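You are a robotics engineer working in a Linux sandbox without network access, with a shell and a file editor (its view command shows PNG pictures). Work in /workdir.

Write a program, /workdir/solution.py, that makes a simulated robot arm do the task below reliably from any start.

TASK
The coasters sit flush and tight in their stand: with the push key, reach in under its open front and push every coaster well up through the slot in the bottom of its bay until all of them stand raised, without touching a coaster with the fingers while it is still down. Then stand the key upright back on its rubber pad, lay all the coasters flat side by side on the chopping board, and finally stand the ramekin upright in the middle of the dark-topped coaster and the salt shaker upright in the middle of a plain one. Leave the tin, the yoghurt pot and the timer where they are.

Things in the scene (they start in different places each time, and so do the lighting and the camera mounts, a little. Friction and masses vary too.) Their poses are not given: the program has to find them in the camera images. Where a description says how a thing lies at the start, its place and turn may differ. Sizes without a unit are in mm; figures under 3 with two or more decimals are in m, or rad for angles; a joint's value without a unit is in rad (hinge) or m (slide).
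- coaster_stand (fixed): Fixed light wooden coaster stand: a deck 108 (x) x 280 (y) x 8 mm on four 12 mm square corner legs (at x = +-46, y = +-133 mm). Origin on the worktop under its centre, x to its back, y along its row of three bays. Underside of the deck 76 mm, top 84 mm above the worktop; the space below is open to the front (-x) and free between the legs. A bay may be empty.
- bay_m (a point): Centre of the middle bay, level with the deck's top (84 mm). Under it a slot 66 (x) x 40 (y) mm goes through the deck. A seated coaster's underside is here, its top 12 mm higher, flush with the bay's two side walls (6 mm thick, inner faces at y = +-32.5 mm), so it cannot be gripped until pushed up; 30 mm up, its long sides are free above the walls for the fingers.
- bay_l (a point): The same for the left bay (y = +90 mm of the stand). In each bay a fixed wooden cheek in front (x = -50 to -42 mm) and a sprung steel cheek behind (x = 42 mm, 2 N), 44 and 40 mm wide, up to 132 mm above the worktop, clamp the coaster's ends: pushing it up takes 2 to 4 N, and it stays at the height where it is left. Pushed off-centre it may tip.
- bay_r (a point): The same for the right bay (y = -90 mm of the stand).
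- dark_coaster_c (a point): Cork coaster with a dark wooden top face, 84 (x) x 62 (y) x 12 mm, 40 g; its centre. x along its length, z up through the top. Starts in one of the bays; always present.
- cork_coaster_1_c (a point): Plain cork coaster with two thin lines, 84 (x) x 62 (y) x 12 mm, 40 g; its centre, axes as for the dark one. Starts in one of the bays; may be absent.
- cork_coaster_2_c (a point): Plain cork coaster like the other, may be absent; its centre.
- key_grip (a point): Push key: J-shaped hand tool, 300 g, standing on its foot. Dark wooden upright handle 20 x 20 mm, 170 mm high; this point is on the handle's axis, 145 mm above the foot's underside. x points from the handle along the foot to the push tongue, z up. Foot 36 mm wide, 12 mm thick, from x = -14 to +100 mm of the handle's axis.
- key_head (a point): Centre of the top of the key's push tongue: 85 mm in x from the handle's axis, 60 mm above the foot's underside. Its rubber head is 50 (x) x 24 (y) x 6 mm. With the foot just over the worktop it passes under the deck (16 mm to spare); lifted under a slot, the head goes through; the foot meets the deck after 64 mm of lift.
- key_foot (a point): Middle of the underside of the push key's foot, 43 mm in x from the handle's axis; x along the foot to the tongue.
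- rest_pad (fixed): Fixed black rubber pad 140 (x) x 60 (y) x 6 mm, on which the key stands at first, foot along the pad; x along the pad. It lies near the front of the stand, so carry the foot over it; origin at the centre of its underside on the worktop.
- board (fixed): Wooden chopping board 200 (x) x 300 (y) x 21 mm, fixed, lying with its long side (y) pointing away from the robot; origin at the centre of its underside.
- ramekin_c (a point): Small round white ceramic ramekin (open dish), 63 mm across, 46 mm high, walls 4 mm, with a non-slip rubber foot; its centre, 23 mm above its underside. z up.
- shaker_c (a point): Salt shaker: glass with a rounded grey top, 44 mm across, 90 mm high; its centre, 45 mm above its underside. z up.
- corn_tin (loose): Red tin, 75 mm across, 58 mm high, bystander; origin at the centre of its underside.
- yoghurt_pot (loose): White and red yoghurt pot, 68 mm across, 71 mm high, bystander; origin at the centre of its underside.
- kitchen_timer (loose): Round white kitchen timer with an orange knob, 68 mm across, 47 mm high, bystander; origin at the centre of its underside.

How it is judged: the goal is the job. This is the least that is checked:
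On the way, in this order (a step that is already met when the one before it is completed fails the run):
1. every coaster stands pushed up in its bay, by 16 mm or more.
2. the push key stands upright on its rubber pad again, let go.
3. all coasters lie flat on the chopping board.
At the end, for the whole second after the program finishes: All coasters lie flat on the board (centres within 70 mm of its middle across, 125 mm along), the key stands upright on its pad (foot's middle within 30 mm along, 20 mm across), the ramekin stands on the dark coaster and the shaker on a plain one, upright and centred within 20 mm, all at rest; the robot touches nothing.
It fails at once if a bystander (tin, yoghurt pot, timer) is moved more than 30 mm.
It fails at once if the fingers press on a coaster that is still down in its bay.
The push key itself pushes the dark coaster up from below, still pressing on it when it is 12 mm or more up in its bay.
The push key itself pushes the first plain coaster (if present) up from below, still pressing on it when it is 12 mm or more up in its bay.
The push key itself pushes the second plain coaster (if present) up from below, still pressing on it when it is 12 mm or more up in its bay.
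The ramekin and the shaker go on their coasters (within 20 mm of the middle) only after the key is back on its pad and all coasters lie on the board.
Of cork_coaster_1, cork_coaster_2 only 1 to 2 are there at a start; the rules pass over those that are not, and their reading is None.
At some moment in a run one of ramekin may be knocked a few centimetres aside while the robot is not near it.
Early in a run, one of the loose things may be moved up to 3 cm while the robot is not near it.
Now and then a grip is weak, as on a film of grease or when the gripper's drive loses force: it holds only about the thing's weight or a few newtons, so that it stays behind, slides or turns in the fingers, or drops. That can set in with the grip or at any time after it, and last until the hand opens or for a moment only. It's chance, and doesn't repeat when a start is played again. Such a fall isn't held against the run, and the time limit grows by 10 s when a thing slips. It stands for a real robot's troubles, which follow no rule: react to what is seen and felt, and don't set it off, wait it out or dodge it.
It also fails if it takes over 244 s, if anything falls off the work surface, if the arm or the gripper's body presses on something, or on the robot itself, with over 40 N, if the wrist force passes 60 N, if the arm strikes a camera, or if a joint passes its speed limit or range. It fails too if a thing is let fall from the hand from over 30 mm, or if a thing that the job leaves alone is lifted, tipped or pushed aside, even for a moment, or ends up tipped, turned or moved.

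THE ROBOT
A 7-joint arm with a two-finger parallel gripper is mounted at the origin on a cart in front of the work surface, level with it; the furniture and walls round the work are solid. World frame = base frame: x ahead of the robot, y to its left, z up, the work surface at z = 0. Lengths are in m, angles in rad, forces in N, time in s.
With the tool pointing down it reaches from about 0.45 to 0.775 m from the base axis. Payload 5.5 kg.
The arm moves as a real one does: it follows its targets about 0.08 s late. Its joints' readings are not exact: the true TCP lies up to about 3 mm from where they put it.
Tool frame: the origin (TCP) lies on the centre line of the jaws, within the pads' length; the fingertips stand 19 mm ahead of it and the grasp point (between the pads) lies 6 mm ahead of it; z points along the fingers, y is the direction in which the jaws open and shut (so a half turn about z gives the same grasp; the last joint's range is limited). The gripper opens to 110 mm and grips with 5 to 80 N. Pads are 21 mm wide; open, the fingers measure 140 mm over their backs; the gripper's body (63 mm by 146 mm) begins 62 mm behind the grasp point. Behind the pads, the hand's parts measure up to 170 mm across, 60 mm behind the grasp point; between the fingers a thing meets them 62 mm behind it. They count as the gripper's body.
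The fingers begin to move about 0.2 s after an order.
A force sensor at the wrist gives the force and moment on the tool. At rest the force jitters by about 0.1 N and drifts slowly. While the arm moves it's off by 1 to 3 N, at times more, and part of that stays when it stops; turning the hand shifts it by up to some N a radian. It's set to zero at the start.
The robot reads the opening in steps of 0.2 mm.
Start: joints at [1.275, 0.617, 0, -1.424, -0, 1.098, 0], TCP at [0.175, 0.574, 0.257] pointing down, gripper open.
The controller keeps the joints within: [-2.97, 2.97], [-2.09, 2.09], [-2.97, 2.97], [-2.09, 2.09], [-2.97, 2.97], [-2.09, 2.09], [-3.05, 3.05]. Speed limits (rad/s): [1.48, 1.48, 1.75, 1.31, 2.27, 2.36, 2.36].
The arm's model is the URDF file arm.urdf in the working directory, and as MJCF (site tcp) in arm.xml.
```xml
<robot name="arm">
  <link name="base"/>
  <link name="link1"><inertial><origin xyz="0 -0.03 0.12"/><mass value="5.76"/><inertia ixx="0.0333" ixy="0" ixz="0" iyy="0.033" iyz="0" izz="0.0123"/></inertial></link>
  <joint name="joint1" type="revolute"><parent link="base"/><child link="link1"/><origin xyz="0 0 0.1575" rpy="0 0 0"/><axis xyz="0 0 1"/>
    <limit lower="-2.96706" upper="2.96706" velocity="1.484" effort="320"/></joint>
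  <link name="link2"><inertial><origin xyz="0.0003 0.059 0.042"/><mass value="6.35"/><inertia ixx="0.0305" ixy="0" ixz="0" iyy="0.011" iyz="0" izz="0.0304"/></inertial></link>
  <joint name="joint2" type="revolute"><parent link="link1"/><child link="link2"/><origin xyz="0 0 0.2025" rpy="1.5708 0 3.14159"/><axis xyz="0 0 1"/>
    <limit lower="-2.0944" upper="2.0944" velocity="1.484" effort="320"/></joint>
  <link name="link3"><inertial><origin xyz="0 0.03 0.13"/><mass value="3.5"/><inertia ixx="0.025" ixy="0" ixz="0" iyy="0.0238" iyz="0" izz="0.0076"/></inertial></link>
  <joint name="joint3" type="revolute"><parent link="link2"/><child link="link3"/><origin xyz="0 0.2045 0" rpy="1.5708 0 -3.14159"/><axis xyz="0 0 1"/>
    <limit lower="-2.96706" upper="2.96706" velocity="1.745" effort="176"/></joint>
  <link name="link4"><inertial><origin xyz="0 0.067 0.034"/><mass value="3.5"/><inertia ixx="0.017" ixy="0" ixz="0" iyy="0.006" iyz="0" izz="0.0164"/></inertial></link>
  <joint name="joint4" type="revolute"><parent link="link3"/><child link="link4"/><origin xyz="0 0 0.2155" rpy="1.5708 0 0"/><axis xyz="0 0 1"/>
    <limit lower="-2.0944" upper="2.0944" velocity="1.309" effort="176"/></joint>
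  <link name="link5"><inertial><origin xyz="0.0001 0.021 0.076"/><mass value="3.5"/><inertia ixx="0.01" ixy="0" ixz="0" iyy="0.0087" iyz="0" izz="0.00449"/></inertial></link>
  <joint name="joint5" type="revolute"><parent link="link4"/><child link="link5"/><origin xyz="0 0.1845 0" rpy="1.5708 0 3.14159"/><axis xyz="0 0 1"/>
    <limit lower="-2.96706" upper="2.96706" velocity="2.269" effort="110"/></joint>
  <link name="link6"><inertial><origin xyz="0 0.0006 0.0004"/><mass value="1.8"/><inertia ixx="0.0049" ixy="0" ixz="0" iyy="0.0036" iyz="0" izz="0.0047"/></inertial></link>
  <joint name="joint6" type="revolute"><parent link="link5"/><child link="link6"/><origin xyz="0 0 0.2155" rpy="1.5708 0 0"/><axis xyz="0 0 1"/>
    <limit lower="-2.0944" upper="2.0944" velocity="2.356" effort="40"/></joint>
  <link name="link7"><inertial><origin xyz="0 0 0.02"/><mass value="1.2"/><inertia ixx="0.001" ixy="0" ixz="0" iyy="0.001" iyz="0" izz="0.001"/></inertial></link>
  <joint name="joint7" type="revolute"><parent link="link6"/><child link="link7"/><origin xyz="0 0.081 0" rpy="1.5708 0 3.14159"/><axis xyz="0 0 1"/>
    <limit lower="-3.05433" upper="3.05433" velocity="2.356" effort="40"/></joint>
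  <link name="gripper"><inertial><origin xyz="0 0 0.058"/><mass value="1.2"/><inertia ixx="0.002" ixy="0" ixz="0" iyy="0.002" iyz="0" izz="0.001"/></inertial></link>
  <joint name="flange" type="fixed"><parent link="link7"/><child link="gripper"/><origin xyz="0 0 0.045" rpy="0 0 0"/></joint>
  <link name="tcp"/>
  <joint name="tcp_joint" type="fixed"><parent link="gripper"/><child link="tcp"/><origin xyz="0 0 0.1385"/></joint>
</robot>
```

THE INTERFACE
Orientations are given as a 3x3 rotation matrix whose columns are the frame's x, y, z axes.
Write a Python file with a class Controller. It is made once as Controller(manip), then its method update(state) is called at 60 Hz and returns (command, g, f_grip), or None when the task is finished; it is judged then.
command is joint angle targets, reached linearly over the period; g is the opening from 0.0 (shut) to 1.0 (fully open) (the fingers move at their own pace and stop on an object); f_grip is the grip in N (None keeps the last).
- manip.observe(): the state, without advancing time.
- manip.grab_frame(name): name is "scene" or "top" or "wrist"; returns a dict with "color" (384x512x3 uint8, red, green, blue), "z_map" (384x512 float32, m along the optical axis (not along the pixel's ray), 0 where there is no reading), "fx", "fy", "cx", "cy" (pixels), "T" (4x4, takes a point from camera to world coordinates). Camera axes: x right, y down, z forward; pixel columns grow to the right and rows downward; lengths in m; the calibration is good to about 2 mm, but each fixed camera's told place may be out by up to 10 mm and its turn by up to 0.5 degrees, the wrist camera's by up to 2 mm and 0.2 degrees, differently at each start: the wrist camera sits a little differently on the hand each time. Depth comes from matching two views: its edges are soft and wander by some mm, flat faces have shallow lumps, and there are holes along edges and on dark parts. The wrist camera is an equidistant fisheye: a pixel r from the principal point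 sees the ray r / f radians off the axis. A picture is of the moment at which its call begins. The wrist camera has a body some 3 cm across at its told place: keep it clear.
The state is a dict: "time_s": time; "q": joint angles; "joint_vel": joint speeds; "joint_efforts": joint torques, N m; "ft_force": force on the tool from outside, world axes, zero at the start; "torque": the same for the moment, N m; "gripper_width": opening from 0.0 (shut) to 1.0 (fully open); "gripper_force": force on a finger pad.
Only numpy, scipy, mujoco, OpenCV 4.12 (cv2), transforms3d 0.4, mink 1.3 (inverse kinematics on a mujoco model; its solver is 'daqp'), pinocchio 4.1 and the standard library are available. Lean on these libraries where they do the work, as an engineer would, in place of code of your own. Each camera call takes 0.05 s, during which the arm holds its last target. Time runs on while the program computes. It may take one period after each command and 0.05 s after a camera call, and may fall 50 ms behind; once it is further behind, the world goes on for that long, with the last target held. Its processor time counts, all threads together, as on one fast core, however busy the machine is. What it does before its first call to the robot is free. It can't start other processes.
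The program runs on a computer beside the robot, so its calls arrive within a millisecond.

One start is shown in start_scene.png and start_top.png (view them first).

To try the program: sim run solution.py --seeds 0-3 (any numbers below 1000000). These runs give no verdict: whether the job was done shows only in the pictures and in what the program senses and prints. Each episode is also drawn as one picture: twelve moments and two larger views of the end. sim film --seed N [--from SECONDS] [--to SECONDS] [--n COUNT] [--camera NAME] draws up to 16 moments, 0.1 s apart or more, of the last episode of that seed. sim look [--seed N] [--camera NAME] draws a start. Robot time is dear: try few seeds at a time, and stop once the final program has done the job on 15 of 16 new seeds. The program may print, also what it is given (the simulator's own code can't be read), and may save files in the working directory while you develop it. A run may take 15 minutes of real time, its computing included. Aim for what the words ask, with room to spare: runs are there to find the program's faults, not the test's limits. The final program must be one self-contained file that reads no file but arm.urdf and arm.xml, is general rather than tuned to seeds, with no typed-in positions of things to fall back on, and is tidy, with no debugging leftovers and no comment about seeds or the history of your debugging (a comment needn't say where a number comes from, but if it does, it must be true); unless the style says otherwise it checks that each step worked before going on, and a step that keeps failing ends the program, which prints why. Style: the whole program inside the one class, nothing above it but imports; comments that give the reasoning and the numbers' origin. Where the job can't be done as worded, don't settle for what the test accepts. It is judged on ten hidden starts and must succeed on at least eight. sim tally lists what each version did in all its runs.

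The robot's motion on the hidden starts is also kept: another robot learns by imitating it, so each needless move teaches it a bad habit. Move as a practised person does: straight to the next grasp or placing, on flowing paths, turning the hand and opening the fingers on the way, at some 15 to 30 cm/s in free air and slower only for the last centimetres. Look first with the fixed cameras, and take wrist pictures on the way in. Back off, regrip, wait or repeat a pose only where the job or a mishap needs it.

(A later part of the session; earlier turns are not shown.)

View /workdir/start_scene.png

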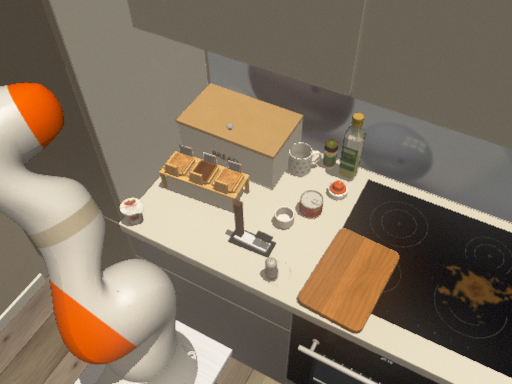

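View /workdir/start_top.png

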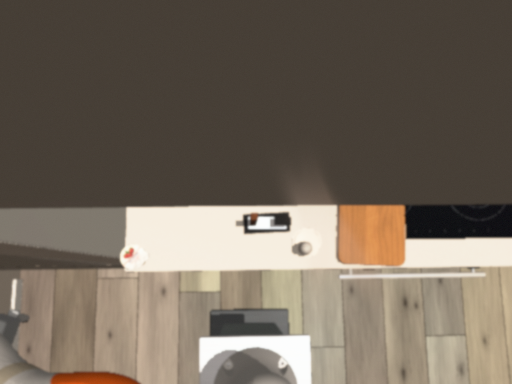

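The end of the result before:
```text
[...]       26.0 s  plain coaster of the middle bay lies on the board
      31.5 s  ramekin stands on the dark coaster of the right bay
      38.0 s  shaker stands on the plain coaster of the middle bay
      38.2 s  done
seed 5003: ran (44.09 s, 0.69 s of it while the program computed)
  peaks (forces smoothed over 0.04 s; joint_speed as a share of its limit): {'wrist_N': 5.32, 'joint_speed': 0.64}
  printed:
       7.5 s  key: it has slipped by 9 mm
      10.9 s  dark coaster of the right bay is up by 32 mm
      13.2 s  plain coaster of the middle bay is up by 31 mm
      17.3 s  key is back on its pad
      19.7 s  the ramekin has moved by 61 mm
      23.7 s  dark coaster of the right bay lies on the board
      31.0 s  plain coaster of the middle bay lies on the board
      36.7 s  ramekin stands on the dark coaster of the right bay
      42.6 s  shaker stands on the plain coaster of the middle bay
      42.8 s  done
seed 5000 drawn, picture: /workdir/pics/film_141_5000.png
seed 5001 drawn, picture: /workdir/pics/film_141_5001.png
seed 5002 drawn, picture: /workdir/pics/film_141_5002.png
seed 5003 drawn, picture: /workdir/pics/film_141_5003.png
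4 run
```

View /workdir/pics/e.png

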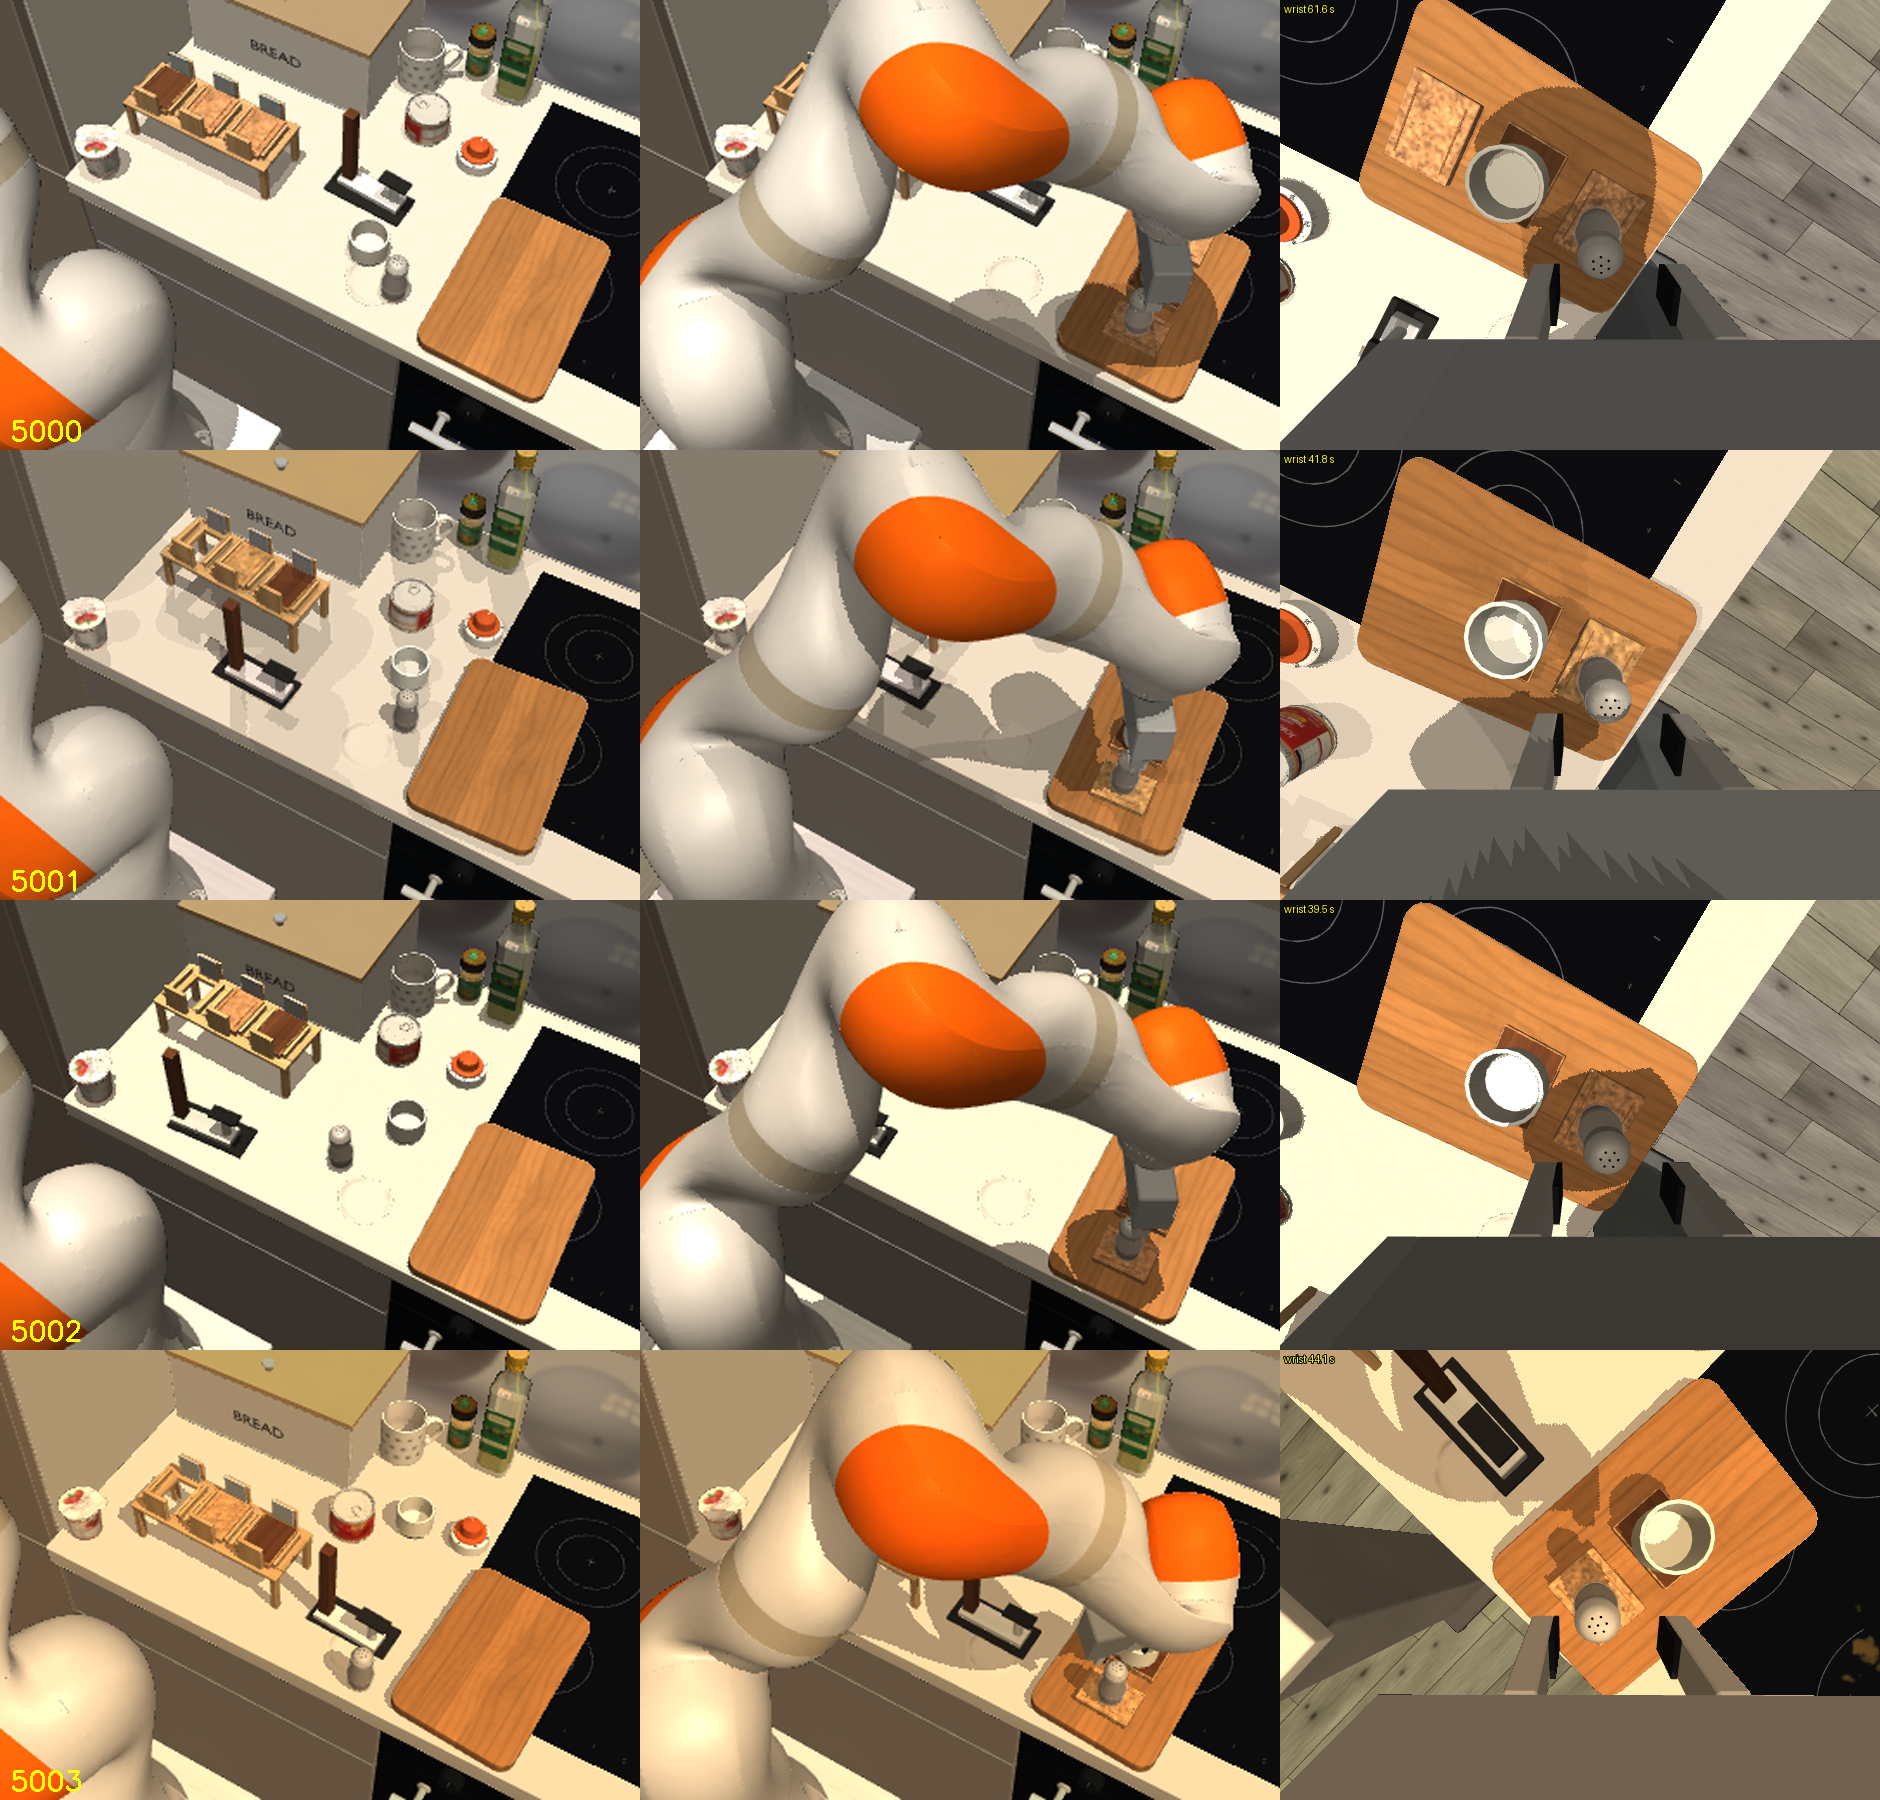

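```bash
cd /workdir; md5sum solution.py; sim film --seed 5000 --from 14.5 --to 21.5 --n 12 --camera scene; ls -t | head; sim tally | tail -30
```

```text
6d4759c93e076f9e169c49feb3a28a65  solution.py
picture: /workdir/pics/part_24_5000.png
pics
solution.py
data
dev
arm.urdf
arm.xml
start_scene.png
start_top.png
versions 1-15: 56 runs
version 16, dev/wrapped.py: 2 runs, on seeds 1000,1003; peak wrist force 44 N, highest fall 0 mm, largest shift of a thing to be left alone 13 mm
version 17, dev/dump.py: 56 runs, on seeds 24-79; peak wrist force 0 N, highest fall 0 mm, largest shift of a thing to be left alone 0 mm
version 18, dev/wrapped.py: 4 runs, on seeds 42,57,64,1000; peak wrist force 16 N, highest fall 0 mm, largest shift of a thing to be left alone 0 mm
version 19, solution.py: 4 runs, on seeds 2000-2003; peak wrist force 18 N, highest fall 12 mm, largest shift of a thing to be left alone 1 mm
version 20, dev/wrapped.py: 2 runs, on seeds 2000-2001; peak wrist force 20 N, highest fall 9 mm, largest shift of a thing to be left alone 2 mm
version 21, dev/wrapped.py: 2 runs, on seeds 2000-2001; peak wrist force 19 N, highest fall 2 mm, largest shift of a thing to be left alone 0 mm
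version 22, solution.py: 4 runs, on seeds 3000-3003; peak wrist force 12 N, highest fall 0 mm, largest shift of a thing to be left alone 0 mm
version 23, dev/wrapped.py: 1 runs, on seeds 3003; peak wrist force 11 N, highest fall 0 mm, largest shift of a thing to be left alone 0 mm
version 24, solution.py: 4 runs, on seeds 4000-4003; peak wrist force 17 N, highest fall 2 mm, largest shift of a thing to be left alone 0 mm
version 25, dev/wrapped.py: 1 runs, on seeds 4002; peak wrist force 42 N, highest fall 0 mm, largest shift of a thing to be left alone 0 mm
version 26, dev/wrapped.py: 1 runs, on seeds 4002; peak wrist force 5 N, highest fall 0 mm, largest shift of a thing to be left alone 0 mm
version 27, solution.py as it stands: 4 runs, on seeds 5000-5003; peak wrist force 35 N, highest fall 2 mm, largest shift of a thing to be left alone 0 mm
```

View /workdir/pics/part_24_5000.png

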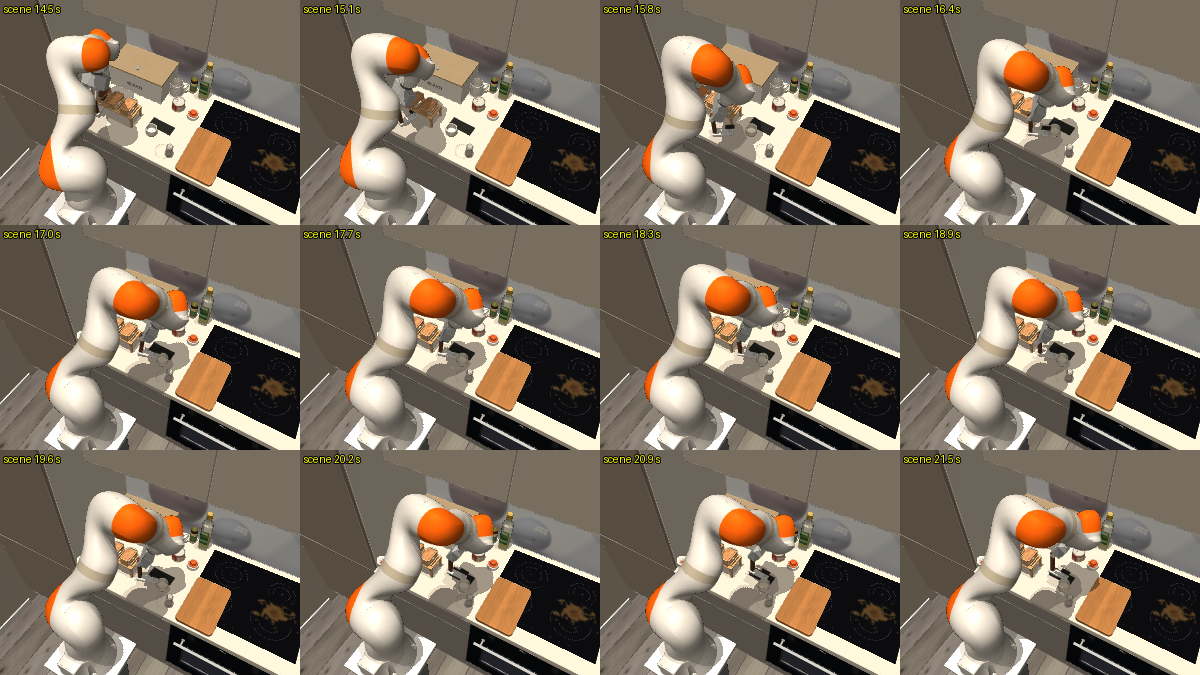

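```bash
cd /workdir; sim film --seed 5000 --from 15.4 --to 17.6 --n 12 --camera wrist; sim film --seed 5000 --from 0 --to 17.6 --n 16 --camera top; ls -t pics | head -3; grep -n "    def " solution.py
```

```text
picture: /workdir/pics/part_25_5000.png
picture: /workdir/pics/part_26_5000.png
part_26_5000.png
part_25_5000.png
part_24_5000.png
81:    def __init__(self, manip):
121:    def update(self, state):
140:    def say(self, text):
145:    def job(self):
163:    def next_step(self):
191:    def is_laid(self, coaster):
199:    def is_seated(self, thing):
206:    def load_of(self, coaster):
214:    def mat_for(self, thing):
223:    def middle(thing):
227:    def spread(thing):
233:    def use_key(self):
251:    def in_keys_way(self):
262:    def key_grasp(self, lean):
268:    def key_pose(self, key, grasp, pivot=(0, 0, 0)):
282:    def push_poses(self, coaster, grasp):
305:    def pad_pose(self, grasp):
308:    def bays_to_push(self):
316:    def choose_key_lean(self):
337:    def key_route(self, start, goal, grasp):
344:        def via(x, y, z=0.0):
359:    def reach_key(self, at_handle):
369:    def take_key(self, at_handle):
382:    def key_has_footing(self):
387:    def lift_key(self):
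393:    def push_all(self):
424:    def check_key(self, view):
435:    def return_key(self):
452:    def put_key_down(self):
473:    def key_over_pad(self):
480:    def lay_coaster(self, coaster):
503:        def plan():
530:    def coaster_hand(self, hold, roll):
536:    def coaster_grip(self, coaster, hold):
539:    def choose_coaster_hold(self, coaster):
562:    def coaster_place(self, coaster, grasp, body, yaw):
579:    def move_thing(self, thing, mat):
603:        def plan(start, seat):
647:    def row_is_upset(self):
663:    def ramekin_has_stayed(self, view):
677:    def seat(self, thing, mat):
690:    def way_in(self, thing, grip, height):
695:    def thing_hold(self, thing, spin, lean, pinch):
704:    def thing_places(self, thing, hold, seat):
714:    def choose_thing_hold(self, thing, seat):
743:    def let_go(self, subject):
770:    def seek(self, subject):
789:    def find_lost(self, view):
796:    def viewpoint(self, target):
809:    def frame(x=0.0, y=0.0, z=0.0, yaw=0.0, lean=0.0, roll=0.0):
816:    def pose_of(frame):
823:    def inside(frame, points):
827:    def heading(frame):
830:    def upright(self, frame):
834:    def raised(pose, height):
837:    def backed(self, pose, distance):
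840:    def arm_of(self, poses):
853:    def hand(self):
858:    def width(self):
861:    def is_gripping(self):
864:    def joints_for(self, pose):
875:    def follow(self, path, speed):
895:    def go(self, pose, speed):
898:    def approach(self, pose, distance, upward=False):
906:    def travel(self, goal):
914:    def glide(self, path):
922:    def tick(self, guard=True):
936:    def halt(self):
952:    def freeze(self):
958:    def run_out(self, extra=0):
965:    def arrive(self, guard=True, within=2e-4):
969:    def set_down(self, pose):
985:    def close(self, force, width, meanwhile):
1004:    def release(self, opening):
1020:    def block(self, frame, box, margin, radius=0.0):
1025:    def span(xs, ys, zs, margin):
1028:    def worktop(self, top, margin):
1031:    def obstacles(self, skip=(), margin=0.025):
1055:    def close_obstacles(self, subject):
1064:    def stand_boxes(self):
1074:    def parts(grasp, cylinders):
1078:    def key_parts(self, grasp):
1083:    def body(self, opening, load=()):
1093:    def gaps(self, poses, body, blocks):
1115:    def corner_distance(u, v):
1120:    def margins(blocks):
1123:    def lack(self, poses, body, obstacles):
1128:    def lack_on_way_in(self, poses, height, body, obstacles):
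1131:    def free_route(self, start, goal, body, obstacles):
1137:    def route(self, start, goal, body, obstacles, guesses, keep_low):
1147:        def wanted(samples):
1160:        def controls(free):
1165:        def shortfall(poses):
1169:        def residuals(free):
1173:        def jacobian(free):
1197:    def checked(self, route):
1204:    def look(self, camera):
1246:    def look_for(self, finder, title, subject=None):
1259:    def sample(self, view, image, points):
1272:    def box_distance(points, boxes):
1277:    def largest_patch(points, cell, weights=None):
1288:    def rectangle(points):
1294:    def fit_outline(self, view, image, frame, box, contrast, reach, clutter=None):
1316:        def edges(window, blur):
1340:    def warmth(self, rgb):
1345:    def wood_image(self, view):
1351:    def survey(self):
1364:        def place_slab(title, near, size):
1408:    def level_scene(self, view):
1423:    def find_furniture(self, view):
1428:        def face(values):
1454:    def room_distance(self, points):
1458:    def on_stand(self, points):
1462:    def anchor(self, view, key_shift):
1479:    def refine_pad(self, view):
1490:    def refine_board(self, view):
1503:    def refine_wall(self, view):
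1513:    def refine_stand(self, view):
1541:    def read_bays(self, view):
1562:    def key_points(self, view):
1567:    def register(self, points, distance, frame, free, pivot):
1572:        def change(values):
1591:    def register_key(self, points, frame, free):
1601:    def find_key(self, view, swing=16):
1625:    def measure_key_in_hand(self, view, grasp):
1639:    def inspect_bay(self, view, coaster):
1658:    def find_coaster(self, view, coaster):
1668:        def open_to_it(points):
1731:    def support(self, points):
1736:    def loose_points(self, view):
1751:    def unclaimed(self, points, *apart_from):
1760:    def spot(self, view, thing, near, reach):
1785:    def refresh(self, view):
1799:    def hint(self, subject):
1818:    def profile_distance(points, profile):
1825:    def find_thing(self, view, thing):
1833:        def fit(middle):
```

View /workdir/pics/part_25_5000.png

View /workdir/pics/part_26_5000.png

```bash
cd /workdir; sed -n 1,480p solution.py
```

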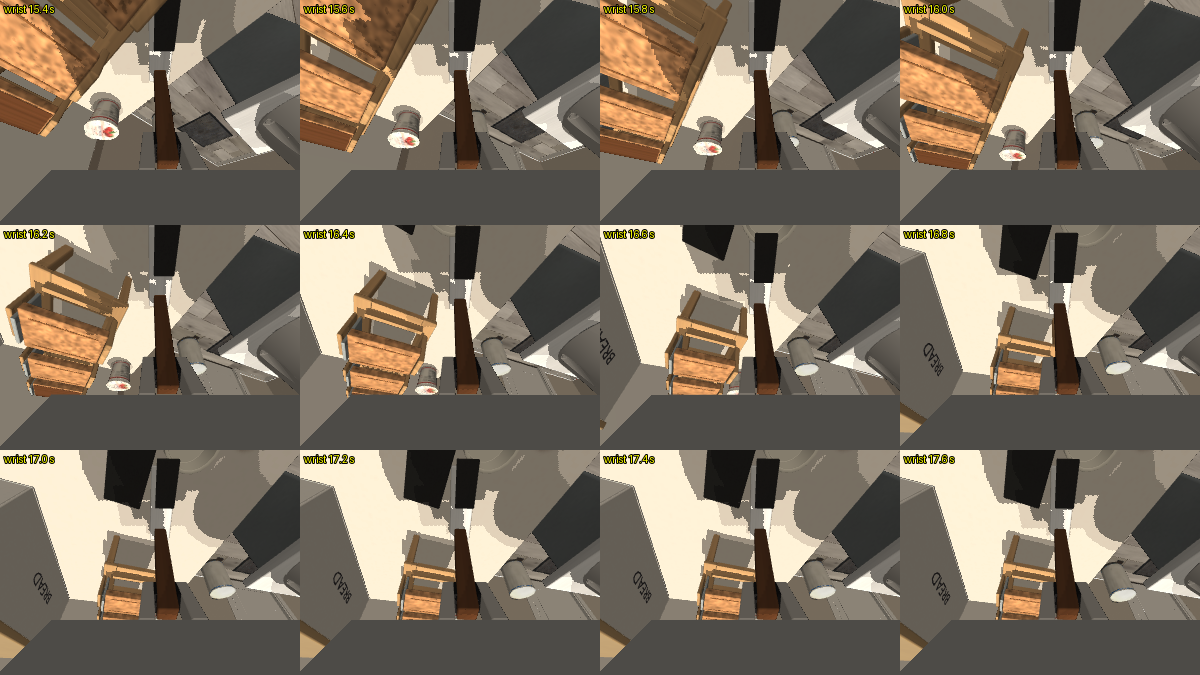

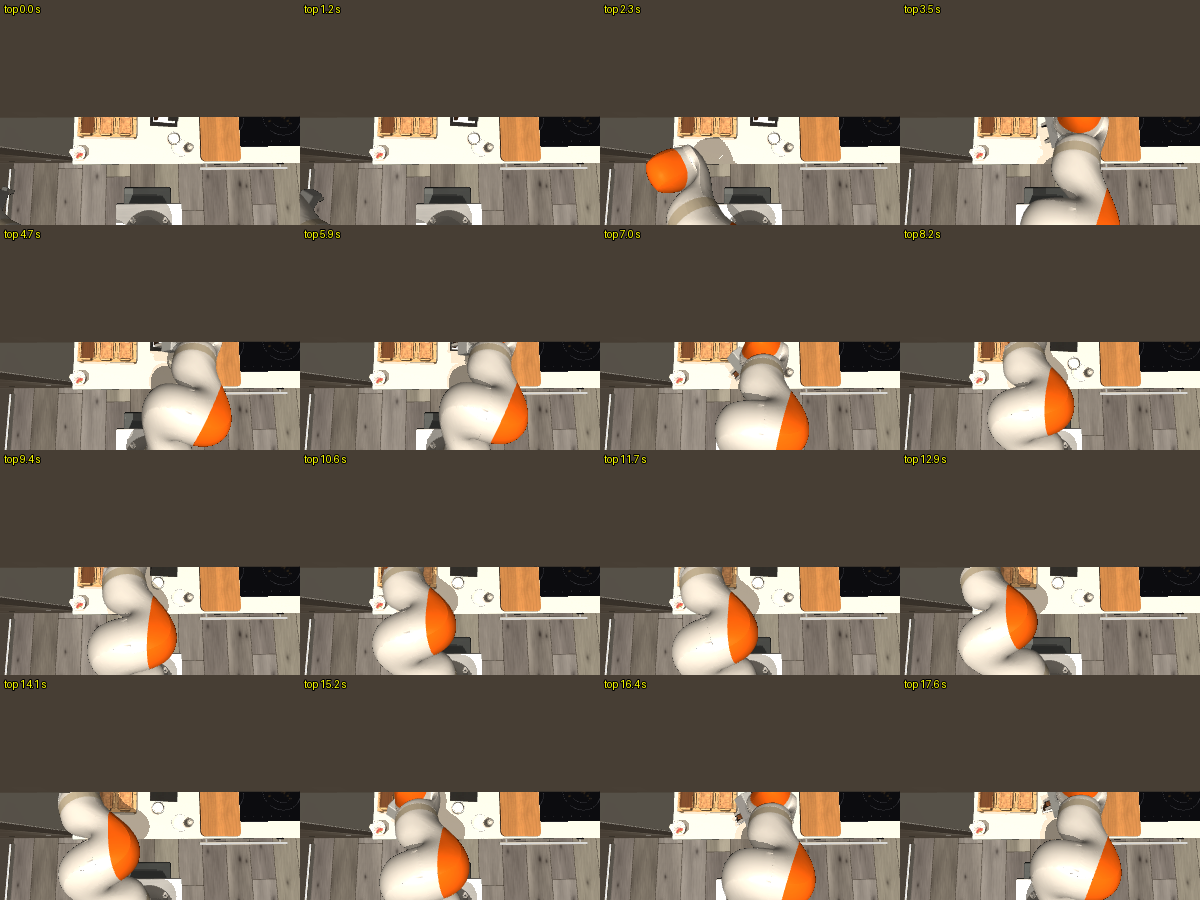

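```text
from collections import Counter, deque
from itertools import product
from types import SimpleNamespace

import cv2
import mink
import mujoco
import numpy as np
from scipy.interpolate import BSpline
from scipy.ndimage import gaussian_filter1d
from scipy.optimize import least_squares
from scipy.spatial.transform import Rotation


class Controller:
    """Pushes the coasters up with the key, lays them on the board and sets them.

    The job is one generator (`job`) that is resumed at every control tick. It queues hand
    poses; `update` smooths the queue and turns it into joint targets, so moves queued in time
    flow into each other. The scene camera gives the layout, the wrist camera refines each
    target on the way in and checks each result on the way out.

    Hand frame: origin at the TCP, X to the wrist camera's side, Y along the jaws, Z to the wrist.
    A pose is (x, y, z, yaw, lean, roll): lean tips Z to +X (about the jaws), roll tips it to -Y.
    """

    class Stuck(Exception):
        """A step keeps failing: the program ends."""

    class Mishap(Exception):
        """A step went wrong in a way that is worth another try."""

    # ---- The robot: from the task sheet and arm.xml.
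    RATE = 60
    LAG = 5                       # ticks by which the arm follows its targets (0.08 s)
    STROKE = 0.110
    TIP, GRASP = 0.019, 0.006     # fingertips and grasp point ahead of the TCP
    SHOULDER, UPPER_ARM, FOREARM, WRIST = 0.36, 0.42, 0.40, 0.2645
    FOLDED = 0.412                # shoulder to wrist with the elbow at its limit of 2.09 rad
    JOINT_SPEED = np.array([1.48, 1.48, 1.75, 1.31, 2.27, 2.36, 2.36])
    TOOL = np.diag([-1.0, 1.0, -1.0, 1.0])    # hand frame to the arm's tool frame

    # ---- The things: from the task sheet. A box is its centre and its half sizes.
    BAYS = (-0.09, 0.0, 0.09)
    DECK_TOP, CHEEK_TOP = 0.084, 0.132
    COASTER = np.array([0.084, 0.062, 0.012])
    BOARD_TOP, PAD_TOP = 0.021, 0.006
    KEY_GRIP, KEY_TOP, KEY_MIDDLE = 0.145, 0.170, 0.043
    KEY_HEAD = np.array([0.085, 0.0, 0.060])
    KEY_BOXES = np.array([[0.0, 0, 0.085, 0.010, 0.010, 0.085],       # handle
                          [0.043, 0, 0.006, 0.057, 0.018, 0.006],     # foot
                          [0.085, 0, 0.057, 0.025, 0.012, 0.003]])    # head
    # Round things: radius and height. Tin and yoghurt pot look alike in depth and are only
    # avoided, so both are taken as a "pot" a little larger than either.
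    ROUND = {"ramekin": (0.0315, 0.046), "shaker": (0.022, 0.090), "timer": (0.034, 0.047),
             "pot": (0.040, 0.072)}
    # Measured with the wrist camera: the height of the hob beside the board, and the
    # outlines (radius, height) of the two round things that are gripped.
    HOB = 0.006
    PROFILE = {"ramekin": 0.001 * np.array([(0, 9), (28, 9), (28, 45), (31.5, 45), (31.5, 0)]),
               "shaker": 0.001 * np.array([(0, 0), (18, 0), (21.5, 12), (21, 28), (16, 64),
                                           (16.5, 78), (12, 87), (0, 90)])}

    # ---- Choices.
    FAST, BRISK, SLOW = 0.27, 0.16, 0.06    # m/s: free air, close quarters, last centimetres
    TURN = 1.4                    # rad/s, which leaves the wrist joints well below their limits
    SKIM = 0.011                  # foot height: 5 mm over the pad, head 5 mm under the deck
    RISE = 0.033                  # frees the coaster's sides; the foot would meet the deck at 40
    # Places along the board, from the robot outwards. They leave 26 mm for a finger between two
    # coasters, and sit a little towards the wall, since the board's near end is the counter's edge.
    SLOTS = (-0.080, 0.008, 0.096)
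    BUMP = 15.0                   # N that stop a move: twice what key, push and sensor error make
    # Grips in N. Contacts are too stiff to be stopped by feel alone, so each grip is kept
    # light: a held thing that is pressed onto something should slip and spare the wrist.
    KEY_FORCE, COASTER_FORCE, THING_FORCE = 30.0, 20.0, 16.0
    # The arm halts for 0.05 s at every picture. So pictures are taken where it is slow anyway:
    # this many ticks after the end of a queued move, when it has lost half its speed.
    EASED = 11
    TRIES = 4

    def __init__(self, manip):
        self.manip = manip
        model = mujoco.MjModel.from_xml_path("arm.xml")
        model.jnt_range *= 0.995      # keeps a little away from the stops
        self.arm = mink.Configuration(model)
        self.reach_task = mink.FrameTask("tcp", "site", position_cost=1.0, orientation_cost=0.3)
        # The spare joint (3) is held at zero, which keeps the elbow up in the arm's plane.
        self.elbow_task = mink.PostureTask(model, cost=[0, 0, 0.01, 0, 0, 0, 0])
        self.elbow_task.set_target(np.zeros(7))
        self.limits = [mink.ConfigurationLimit(model)]

        # Two moving averages in a row round every corner of the queue over 0.4 s.
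        kernel = np.convolve(np.ones(15), np.ones(9))
        self.kernel = kernel / kernel.sum()
        self.queue = deque()
        self.sent = deque(maxlen=self.LAG)
        self.forces = deque(maxlen=12)
        self.recent = self.end = self.state = None
        self.opening, self.squeeze = self.STROKE, 20.0
        self.held_width = None        # set while something is held
        self.can_regrip = None        # while something is held: may it be put down right now?

        knots = np.r_[0, 0, 0, np.linspace(0, 1, 7), 1, 1, 1]
        self.basis, self.fine_basis = (
            BSpline.design_matrix(np.linspace(0, 1, n), knots, 3).toarray() for n in (36, 120))

        self.rays = {}
        self.scene_fix = np.eye(4)    # correction of the scene camera's told place
        self.level = 0.0              # height of the worktop as the wrist camera last saw it
        self.neutral = 0.0            # warmth of the white worktop under this light
        self.room = {}                # furniture, as obstacles
        self.things = {}              # round things
        self.coasters = []
        self.stand = self.board = self.pad = self.key = None    # frames
        self.key_in_hand = self.key_lean = self.wall = self.edge = None
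        self.key_is_home = False
        self.pad_in_scene = self.anchored = self.board_known = False
        self.stand_known = np.zeros(2, bool)    # has the wrist camera measured its x, its y?
        self.steps = self.job()

    def update(self, state):
        self.state = state
        self.forces.append(state["ft_force"])
        if self.end is None:
            self.arm.update(state["q"])
            self.end = self.pose_of(self.hand())
            self.recent = np.tile(self.end, (len(self.kernel), 1))
            self.sent.append(self.end)
        try:
            next(self.steps)
        except StopIteration:
            return None
        except (self.Stuck, self.Mishap) as why:
            self.say(f"giving up: {why}")
            return None
        self.recent = np.vstack([self.recent[1:], self.queue.popleft() if self.queue else self.end])
        self.sent.append(self.kernel @ self.recent)
        return self.joints_for(self.sent[-1]), self.opening / self.STROKE, self.squeeze

    def say(self, text):
        print(f"{self.state['time_s']:6.1f} s  {text}")

    # ================================================================== the job

    def job(self):
        """Always takes the step that the things' last seen places call for. So whatever a slip
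        or a knock undoes is simply done again."""
        self.survey()
        tries = Counter()
        while step := self.next_step():
            title, action, subject = step
            tries[title] += 1
            if tries[title] > self.TRIES:
                raise self.Stuck(f"could not {title} in {self.TRIES} tries")
            try:
                yield from action
            except self.Mishap as why:
                self.say(f"{title}: {why}")
                yield from self.let_go(subject)
        yield from self.arrive()
        self.say("done")

    def next_step(self):
        """Title, action and subject of the next step; None when all is done."""
        things = [self.things["ramekin"], self.things["shaker"]]
        for subject in things + self.coasters:
            if subject.lost:
                return f"find the {subject.name}", self.seek(subject), subject
        if not self.key_is_home or self.bays_to_push():
            if self.anchored and (thing := self.in_keys_way()):
                return f"take the {thing.name} aside", self.move_thing(thing, None), thing
            return "push the coasters up", self.use_key(), None
        if any(not c.in_bay and not self.is_laid(c) for c in self.coasters):
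            # One has to be laid again, so the whole row is put straight, from its middle.
            for coaster in self.coasters:
                if np.linalg.norm(self.inside(self.board, coaster.frame[:3, 3])[:2] - [0, coaster.slot]) > 0.02:
                    coaster.laid_at = None
        for coaster in sorted(self.coasters, key=lambda c: (c.in_bay, not (c.dark or c.in_bay))):
            if not self.is_laid(coaster):
                if thing := self.load_of(coaster):
                    return f"take the {thing.name} aside", self.move_thing(thing, None), thing
                return f"lay the {coaster.name}", self.lay_coaster(coaster), coaster
        waiting = [thing for thing in things if not self.is_seated(thing)]
        for thing in waiting:
            if mat := self.mat_for(thing):
                return f"set the {thing.name}", self.move_thing(thing, mat), thing
        if waiting:
            return f"take the {waiting[-1].name} aside", self.move_thing(waiting[-1], None), waiting[-1]
        return None

    def is_laid(self, coaster):
        """Flat on the board, still in the row, and 12 mm inside the 70 by 125 mm that its centre is allowed."""
        if coaster.laid_at is None or np.linalg.norm(coaster.frame[:2, 3] - coaster.laid_at) > 0.03:
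            return False
        x, y, z = np.abs(self.inside(self.board, coaster.frame[:3, 3]))
        return (x < 0.058 and y < 0.113 and abs(z - self.BOARD_TOP - self.COASTER[2] / 2) < 0.004
                and coaster.frame[2, 2] > np.cos(0.06))

    def is_seated(self, thing):
        """Upright on its kind of coaster, well within the 20 mm allowed."""
        offsets = [self.inside(c.frame, thing.frame[:3, 3])
                   for c in self.coasters if c.dark == (thing.kind == "ramekin")]
        return thing.frame[2, 2] > np.cos(0.12) and any(
            np.hypot(x, y) < 0.011 and abs(z - self.COASTER[2] / 2) < 0.005 for x, y, z in offsets)

    def load_of(self, coaster):
        """The ramekin or the shaker, if it stands on or over a coaster."""
        for thing in () if coaster.in_bay else (self.things["ramekin"], self.things["shaker"]):
            middle = self.inside(coaster.frame, self.middle(thing))
            if np.all(np.abs(middle[:2]) < self.COASTER[:2] / 2 + thing.radius):
                return thing
        return None

    def mat_for(self, thing):
        """The nearest coaster of the right kind whose middle the other thing leaves free."""
        other = self.things["shaker" if thing.kind == "ramekin" else "ramekin"]
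        mats = [c for c in self.coasters if c.dark == (thing.kind == "ramekin")
                and np.linalg.norm((c.frame[:3, 3] - self.middle(other))[:2])
                > thing.radius + self.spread(other) + 0.008]
        return min(mats, key=lambda c: np.linalg.norm(c.frame[:2, 3] - thing.frame[:2, 3]), default=None)

    @staticmethod
    def middle(thing):
        return thing.frame[:3, 3] + thing.frame[:3, 2] * thing.height / 2

    @staticmethod
    def spread(thing):
        """Radius of a round thing seen from above, however it is tipped."""
        return np.hypot(thing.radius, np.linalg.norm(thing.frame[:2, 2]) * thing.height / 2)

    # ------------------------------------------------------------------ key work

    def use_key(self):
        self.key_is_home = False
        self.key_lean = self.choose_key_lean()
        at_handle = False
        for attempt in range(self.TRIES + 2):
            try:
                yield from self.reach_key(at_handle)
                if attempt == 0 and self.in_keys_way():
                    return
                yield from self.take_key(at_handle)
                yield from self.push_all()
                yield from self.return_key()
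                return
            except self.Mishap as why:
                self.say(f"key: {why}")
                at_handle = yield from self.put_key_down()
        raise self.Stuck("the work with the key keeps failing")

    def in_keys_way(self):
        """The ramekin or the shaker, if it stands in the strip that the key sweeps from bay to bay."""
        bays = [c.bay for c in self.bays_to_push()]
        for thing in (self.things["ramekin"], self.things["shaker"]) if bays else ():
            x, y, _ = self.inside(self.stand, self.middle(thing))
            # The key reaches from 99 mm in front of the bay's centre to 25 mm behind it.
            gap = self.corner_distance(abs(x + 0.037) - 0.062, max(min(bays) - y, y - max(bays)) - 0.018)
            if gap < self.spread(thing) + 0.008:
                return thing
        return None

    def key_grasp(self, lean):
        """The key's frame in the hand: jaws on the handle's sides, camera over the foot. A leaning
        hand takes it a little higher, or its body would hide the handle's top from the camera."""
        hand = self.frame(0, 0, self.KEY_GRIP + 0.01 * np.sin(lean), 0, lean) @ self.frame(0, 0, self.GRASP)
        return np.linalg.inv(hand)

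    def key_pose(self, key, grasp, pivot=(0, 0, 0)):
        """Hand pose that holds the key at `key`, rolled about `pivot` if the arm needs room.

        The wrist is 0.4 m above the foot, so a degree or two keeps the elbow off its limit or
        the hand off the tall cabinet while the key still stands as good as upright. More than
        three are taken only to keep half of a margin.
        """
        about, rolls = self.frame(*pivot), np.arange(-6, 7)
        poses = [self.pose_of(key @ about @ self.frame(roll=roll) @ np.linalg.inv(grasp @ about))
                 for roll in np.radians(rolls)]
        lack = self.lack(np.array(poses), self.body(0.03), self.room)
        costs = lack + 5 * np.maximum(lack - 0.5, 0) + 0.15 * np.abs(rolls) + 0.4 * np.maximum(np.abs(rolls) - 3, 0)
        return poses[np.argmin(costs)]

    def push_poses(self, coaster, grasp):
        """Hand poses with the head under a bay and at the top of the push.

        Where a thing stands close to the handle, the key makes use of the slot's play, up to
        the last 3 mm: it goes further in, and shifts or turns its handle towards the middle bay.
        """
        inward, plans = -np.sign(coaster.bay), []
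        for share, turn in [(0, 0), *product((0.5, 1), np.radians([0, 4, 8, 11]))]:
            sin, cos = np.sin(turn), np.cos(turn)
            play = 0.001 * np.array([33 - 3 - (25 * cos + 12 * sin), 20 - 3.3 - (25 * sin + 12 * cos)])
            head = self.stand @ self.frame(share * play[0], coaster.bay + share * inward * play[1], self.SKIM,
                                           -share * inward * turn)
            key = head @ self.frame(-self.KEY_HEAD[0])
            crowded = max(0.010 + self.spread(thing) - self.box_distance(
                self.inside(key, self.middle(thing)[None]) * [1, 1, 0], self.KEY_BOXES[1:2])[0]
                for thing in self.things.values())
            plans.append((max(crowded, 0) + 0.002 * share + 0.005 * share * turn, share, key))
        _, share, key = min(plans, key=lambda plan: plan[0])
        low = self.key_pose(key, grasp, self.KEY_HEAD)
        # Once through the slot, the head is free to go in a little more as the foot comes up.
        rise = [0.003 * share, 0, self.DECK_TOP + self.RISE - self.KEY_HEAD[2] - self.SKIM]
        return low, low + np.r_[self.stand[:3, :3] @ rise, 0, 0, 0]

    def pad_pose(self, grasp):
        return self.key_pose(self.pad @ self.frame(-self.KEY_MIDDLE, 0, self.SKIM), grasp)

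    def bays_to_push(self):
        """The coasters still down, along the row from the end nearer to the key."""
        down = [c for c in self.coasters if not c.up]
        key_y = self.inside(self.stand, self.key[:3, 3])[1]
        if down and abs(down[-1].bay - key_y) < abs(down[0].bay - key_y):
            down.reverse()
        return down

    def choose_key_lean(self):
        """The least lean of the hand with which the whole round trip of the key has room.

        A stand near the counter's edge puts the handle closer than the elbow can fold;
        leaning the wrist out over the foot makes up for that.
        """
        tried = []
        bays = self.bays_to_push()
        for lean in np.radians([0, 12, 22, 30, 38, 46]):
            grasp = self.key_grasp(lean)
            home = self.pad_pose(grasp)
            pushes = [self.push_poses(c, grasp) for c in bays]
            lack = self.lack(np.vstack([home, self.backed(home, 0.08), *pushes]), self.body(0.03), self.room).max()
            for start, goal in ((home, pushes[0][0]), (pushes[-1][0], home)):
                # A trip that is not planned to its end ranks behind those that are.
                lack = max(lack, self.key_route(start, goal, grasp).lack) if lack < 0.7 else lack + 1
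            if lack < 0.35:
                return lean
            tried.append((lack, lean))
        return min(tried)[1]

    def key_route(self, start, goal, grasp):
        """Path with the key, low over the worktop wherever there is room: a key that slips
        there stays on its foot. The guesses lead round the stand's legs and its ends."""
        obstacles = self.obstacles(skip=("key",), margin=0.018)
        obstacles["worktop"] = self.worktop(self.level + self.PAD_TOP, margin=0.005)
        obstacles["deck"][-1] = 0.005

        def via(x, y, z=0.0):
            key = self.stand @ self.frame(x, y, self.SKIM + z)
            return self.pose_of(key @ np.linalg.inv(grasp))

        ends = [self.inside(self.stand, p[:3]) for p in (start, goal)]
        inward = abs(ends[1][0] + self.KEY_HEAD[0]) < 0.02 and abs(ends[1][1]) < 0.12
        bay = ends[1 if inward else 0][1]
        guesses = [[], [via(-0.19, bay)], [via(-0.19, bay + 0.03, 0.1), via(-0.19, bay)]]
        if max(e[0] for e in ends) > 0:
            guesses += [[via(0.08, 0.2 * side, z), via(-0.19, 0.18 * side, z), via(-0.19, bay)]
                        for side, z in ((-1, 0.0), (1, 0.0), (-1, 0.1))]
        guesses = [g if inward else g[::-1] for g in guesses]
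        return self.route(start, goal, self.body(0.02, self.key_parts(grasp)), obstacles, guesses,
                          keep_low=True)

    def reach_key(self, at_handle):
        self.opening = 0.055
        if not at_handle:
            grip = self.key_pose(self.upright(self.key), self.key_grasp(self.key_lean))
            yield from self.travel(self.backed(grip, 0.08))
        expected = self.key
        view = yield from self.look_for(self.find_key, "the key")
        if not self.anchored:
            self.anchor(view, (self.key - expected)[:2, 3])

    def take_key(self, at_handle):
        grasp = self.key_grasp(self.key_lean)
        grip = self.key_pose(self.upright(self.key), grasp)
        self.approach(grip, 0.0 if at_handle else 0.045)
        yield from self.close(self.KEY_FORCE, 0.020, lambda: self.refresh(self.look("scene")))
        # Closing squares the handle to the jaws; the rest of the grasp is measured.
        seen = np.linalg.inv(self.hand()) @ self.key
        grasp[[0, 2], 3] = (seen @ [0, 0, self.KEY_GRIP, 1])[[0, 2]] - self.KEY_GRIP * grasp[[0, 2], 2]
        self.key_in_hand = self.measure_key_in_hand(self.look("wrist"), grasp)
        if self.key_in_hand is None:
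            raise self.Mishap("it is not seen between the fingers")
        self.can_regrip = self.key_has_footing

    def key_has_footing(self):
        """Whether the key could be stood down here: not beyond the counter's edge, nor high up."""
        foot = self.frame(*self.sent[-1]) @ self.key_in_hand @ [self.KEY_MIDDLE, 0, 0, 1]
        return foot[0] > self.edge + 0.035 and foot[2] < 0.065

    def lift_key(self):
        """Queues the lift from standing to skimming height, upright."""
        key = self.upright(self.frame(*self.end) @ self.key_in_hand)
        key[2, 3] = self.level + self.SKIM
        self.go(self.key_pose(key, self.key_in_hand), self.SLOW)

    def push_all(self):
        self.lift_key()
        first = True
        for coaster in self.bays_to_push():
            low, _ = self.push_poses(coaster, self.key_in_hand)
            if first:
                self.follow(self.checked(self.key_route(self.end, low, self.key_in_hand)), self.BRISK)
                # A key that stays behind in a slippery grip feels much the same, so look.
                for _ in range(16):
                    yield from self.tick()
                self.check_key(self.look("wrist"))
                first = False
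            else:
                self.go(low, self.BRISK)
            yield from self.run_out(self.EASED)
            self.check_key((yield from self.look_for(self.refine_stand, "the stand")))
            low, high = self.push_poses(coaster, self.key_in_hand)
            self.go(low, self.SLOW)
            self.go(self.raised(low, 0.008), 0.05)    # into the slot
            self.go(high, 0.09)
            yield from self.arrive()
            view = self.look("wrist")
            self.check_key(view)
            self.inspect_bay(view, coaster)
            if not coaster.up:
                raise self.Mishap(f"the {coaster.name} has not come up")
            self.say(f"{coaster.name} is up by {1000 * coaster.rise:.0f} mm")
            self.refresh(view)
            self.go(self.raised(low, 0.012), 0.12)
            self.go(low, self.SLOW)

    def check_key(self, view):
        """Raises a mishap if the key has slid or turned in the fingers."""
        now = self.measure_key_in_hand(view, self.key_in_hand)
        if now is None:
            raise self.Mishap("it has left the fingers")
        head = np.r_[self.KEY_HEAD, 1]
        moved = np.linalg.norm((now - self.key_in_hand) @ head)
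        if moved > 0.004:
            self.key_in_hand = now
            raise self.Mishap(f"it has slipped by {1000 * moved:.0f} mm")

    def return_key(self):
        home = self.pad_pose(self.key_in_hand)
        self.follow(self.checked(self.key_route(self.end, home, self.key_in_hand)), self.BRISK)
        yield from self.run_out(self.EASED)
        self.check_key(self.look("wrist"))
        yield from self.set_down(self.raised(home, self.PAD_TOP - self.SKIM))
        self.key, self.key_in_hand = self.frame(*self.end) @ self.key_in_hand, None
        yield from self.release(0.055)
        self.go(self.backed(self.end, 0.055), self.BRISK)
        yield from self.run_out(self.EASED)
        yield from self.look_for(self.find_key, "the key")
        off = self.inside(self.pad, (self.key @ [self.KEY_MIDDLE, 0, 0, 1])[:3])
        if abs(off[0]) > 0.018 or abs(off[1]) > 0.012 or self.key[2, 2] < np.cos(0.07):
            raise self.Mishap("it does not stand well on its pad")
        self.key_is_home = True
        self.say("key is back on its pad")

    def put_key_down(self):
        """After a mishap: stands the key on whatever is under it and opens the hand.
        Returns whether the fingers are still round the handle."""
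        yield from self.halt()
        grasp, self.key_in_hand = self.key_in_hand, None
        holding = self.opening == 0 and 0.016 < self.width() < 0.030
        if grasp is not None:
            seen = self.measure_key_in_hand(self.look("wrist"), grasp) if holding else None
            grasp = grasp if seen is None else seen
            self.key = self.upright(self.frame(*self.end) @ grasp)
            self.key[2, 3] = self.level + self.PAD_TOP * self.key_over_pad()
            if holding:
                yield from self.set_down(self.key_pose(self.key, grasp))
        gripped = self.opening == 0
        yield from self.release(0.055)
        if gripped and not holding:
            self.go(self.raised(self.end, 0.05), self.BRISK)
            yield from self.arrive()
            yield from self.look_for(lambda view: self.find_key(view, swing=92), "the key")
        return holding

    def key_over_pad(self):
        sole = np.array(list(product(np.linspace(-0.014, 0.1, 8), (-0.018, 0.018), [0])))
        under = self.inside(self.pad, sole @ self.key[:3, :3].T + self.key[:3, 3])
        return np.any(np.all(np.abs(under[:, :2]) < [0.07, 0.03], axis=1))

    # ------------------------------------------------------------------ coasters

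    def lay_coaster(self, coaster):
```

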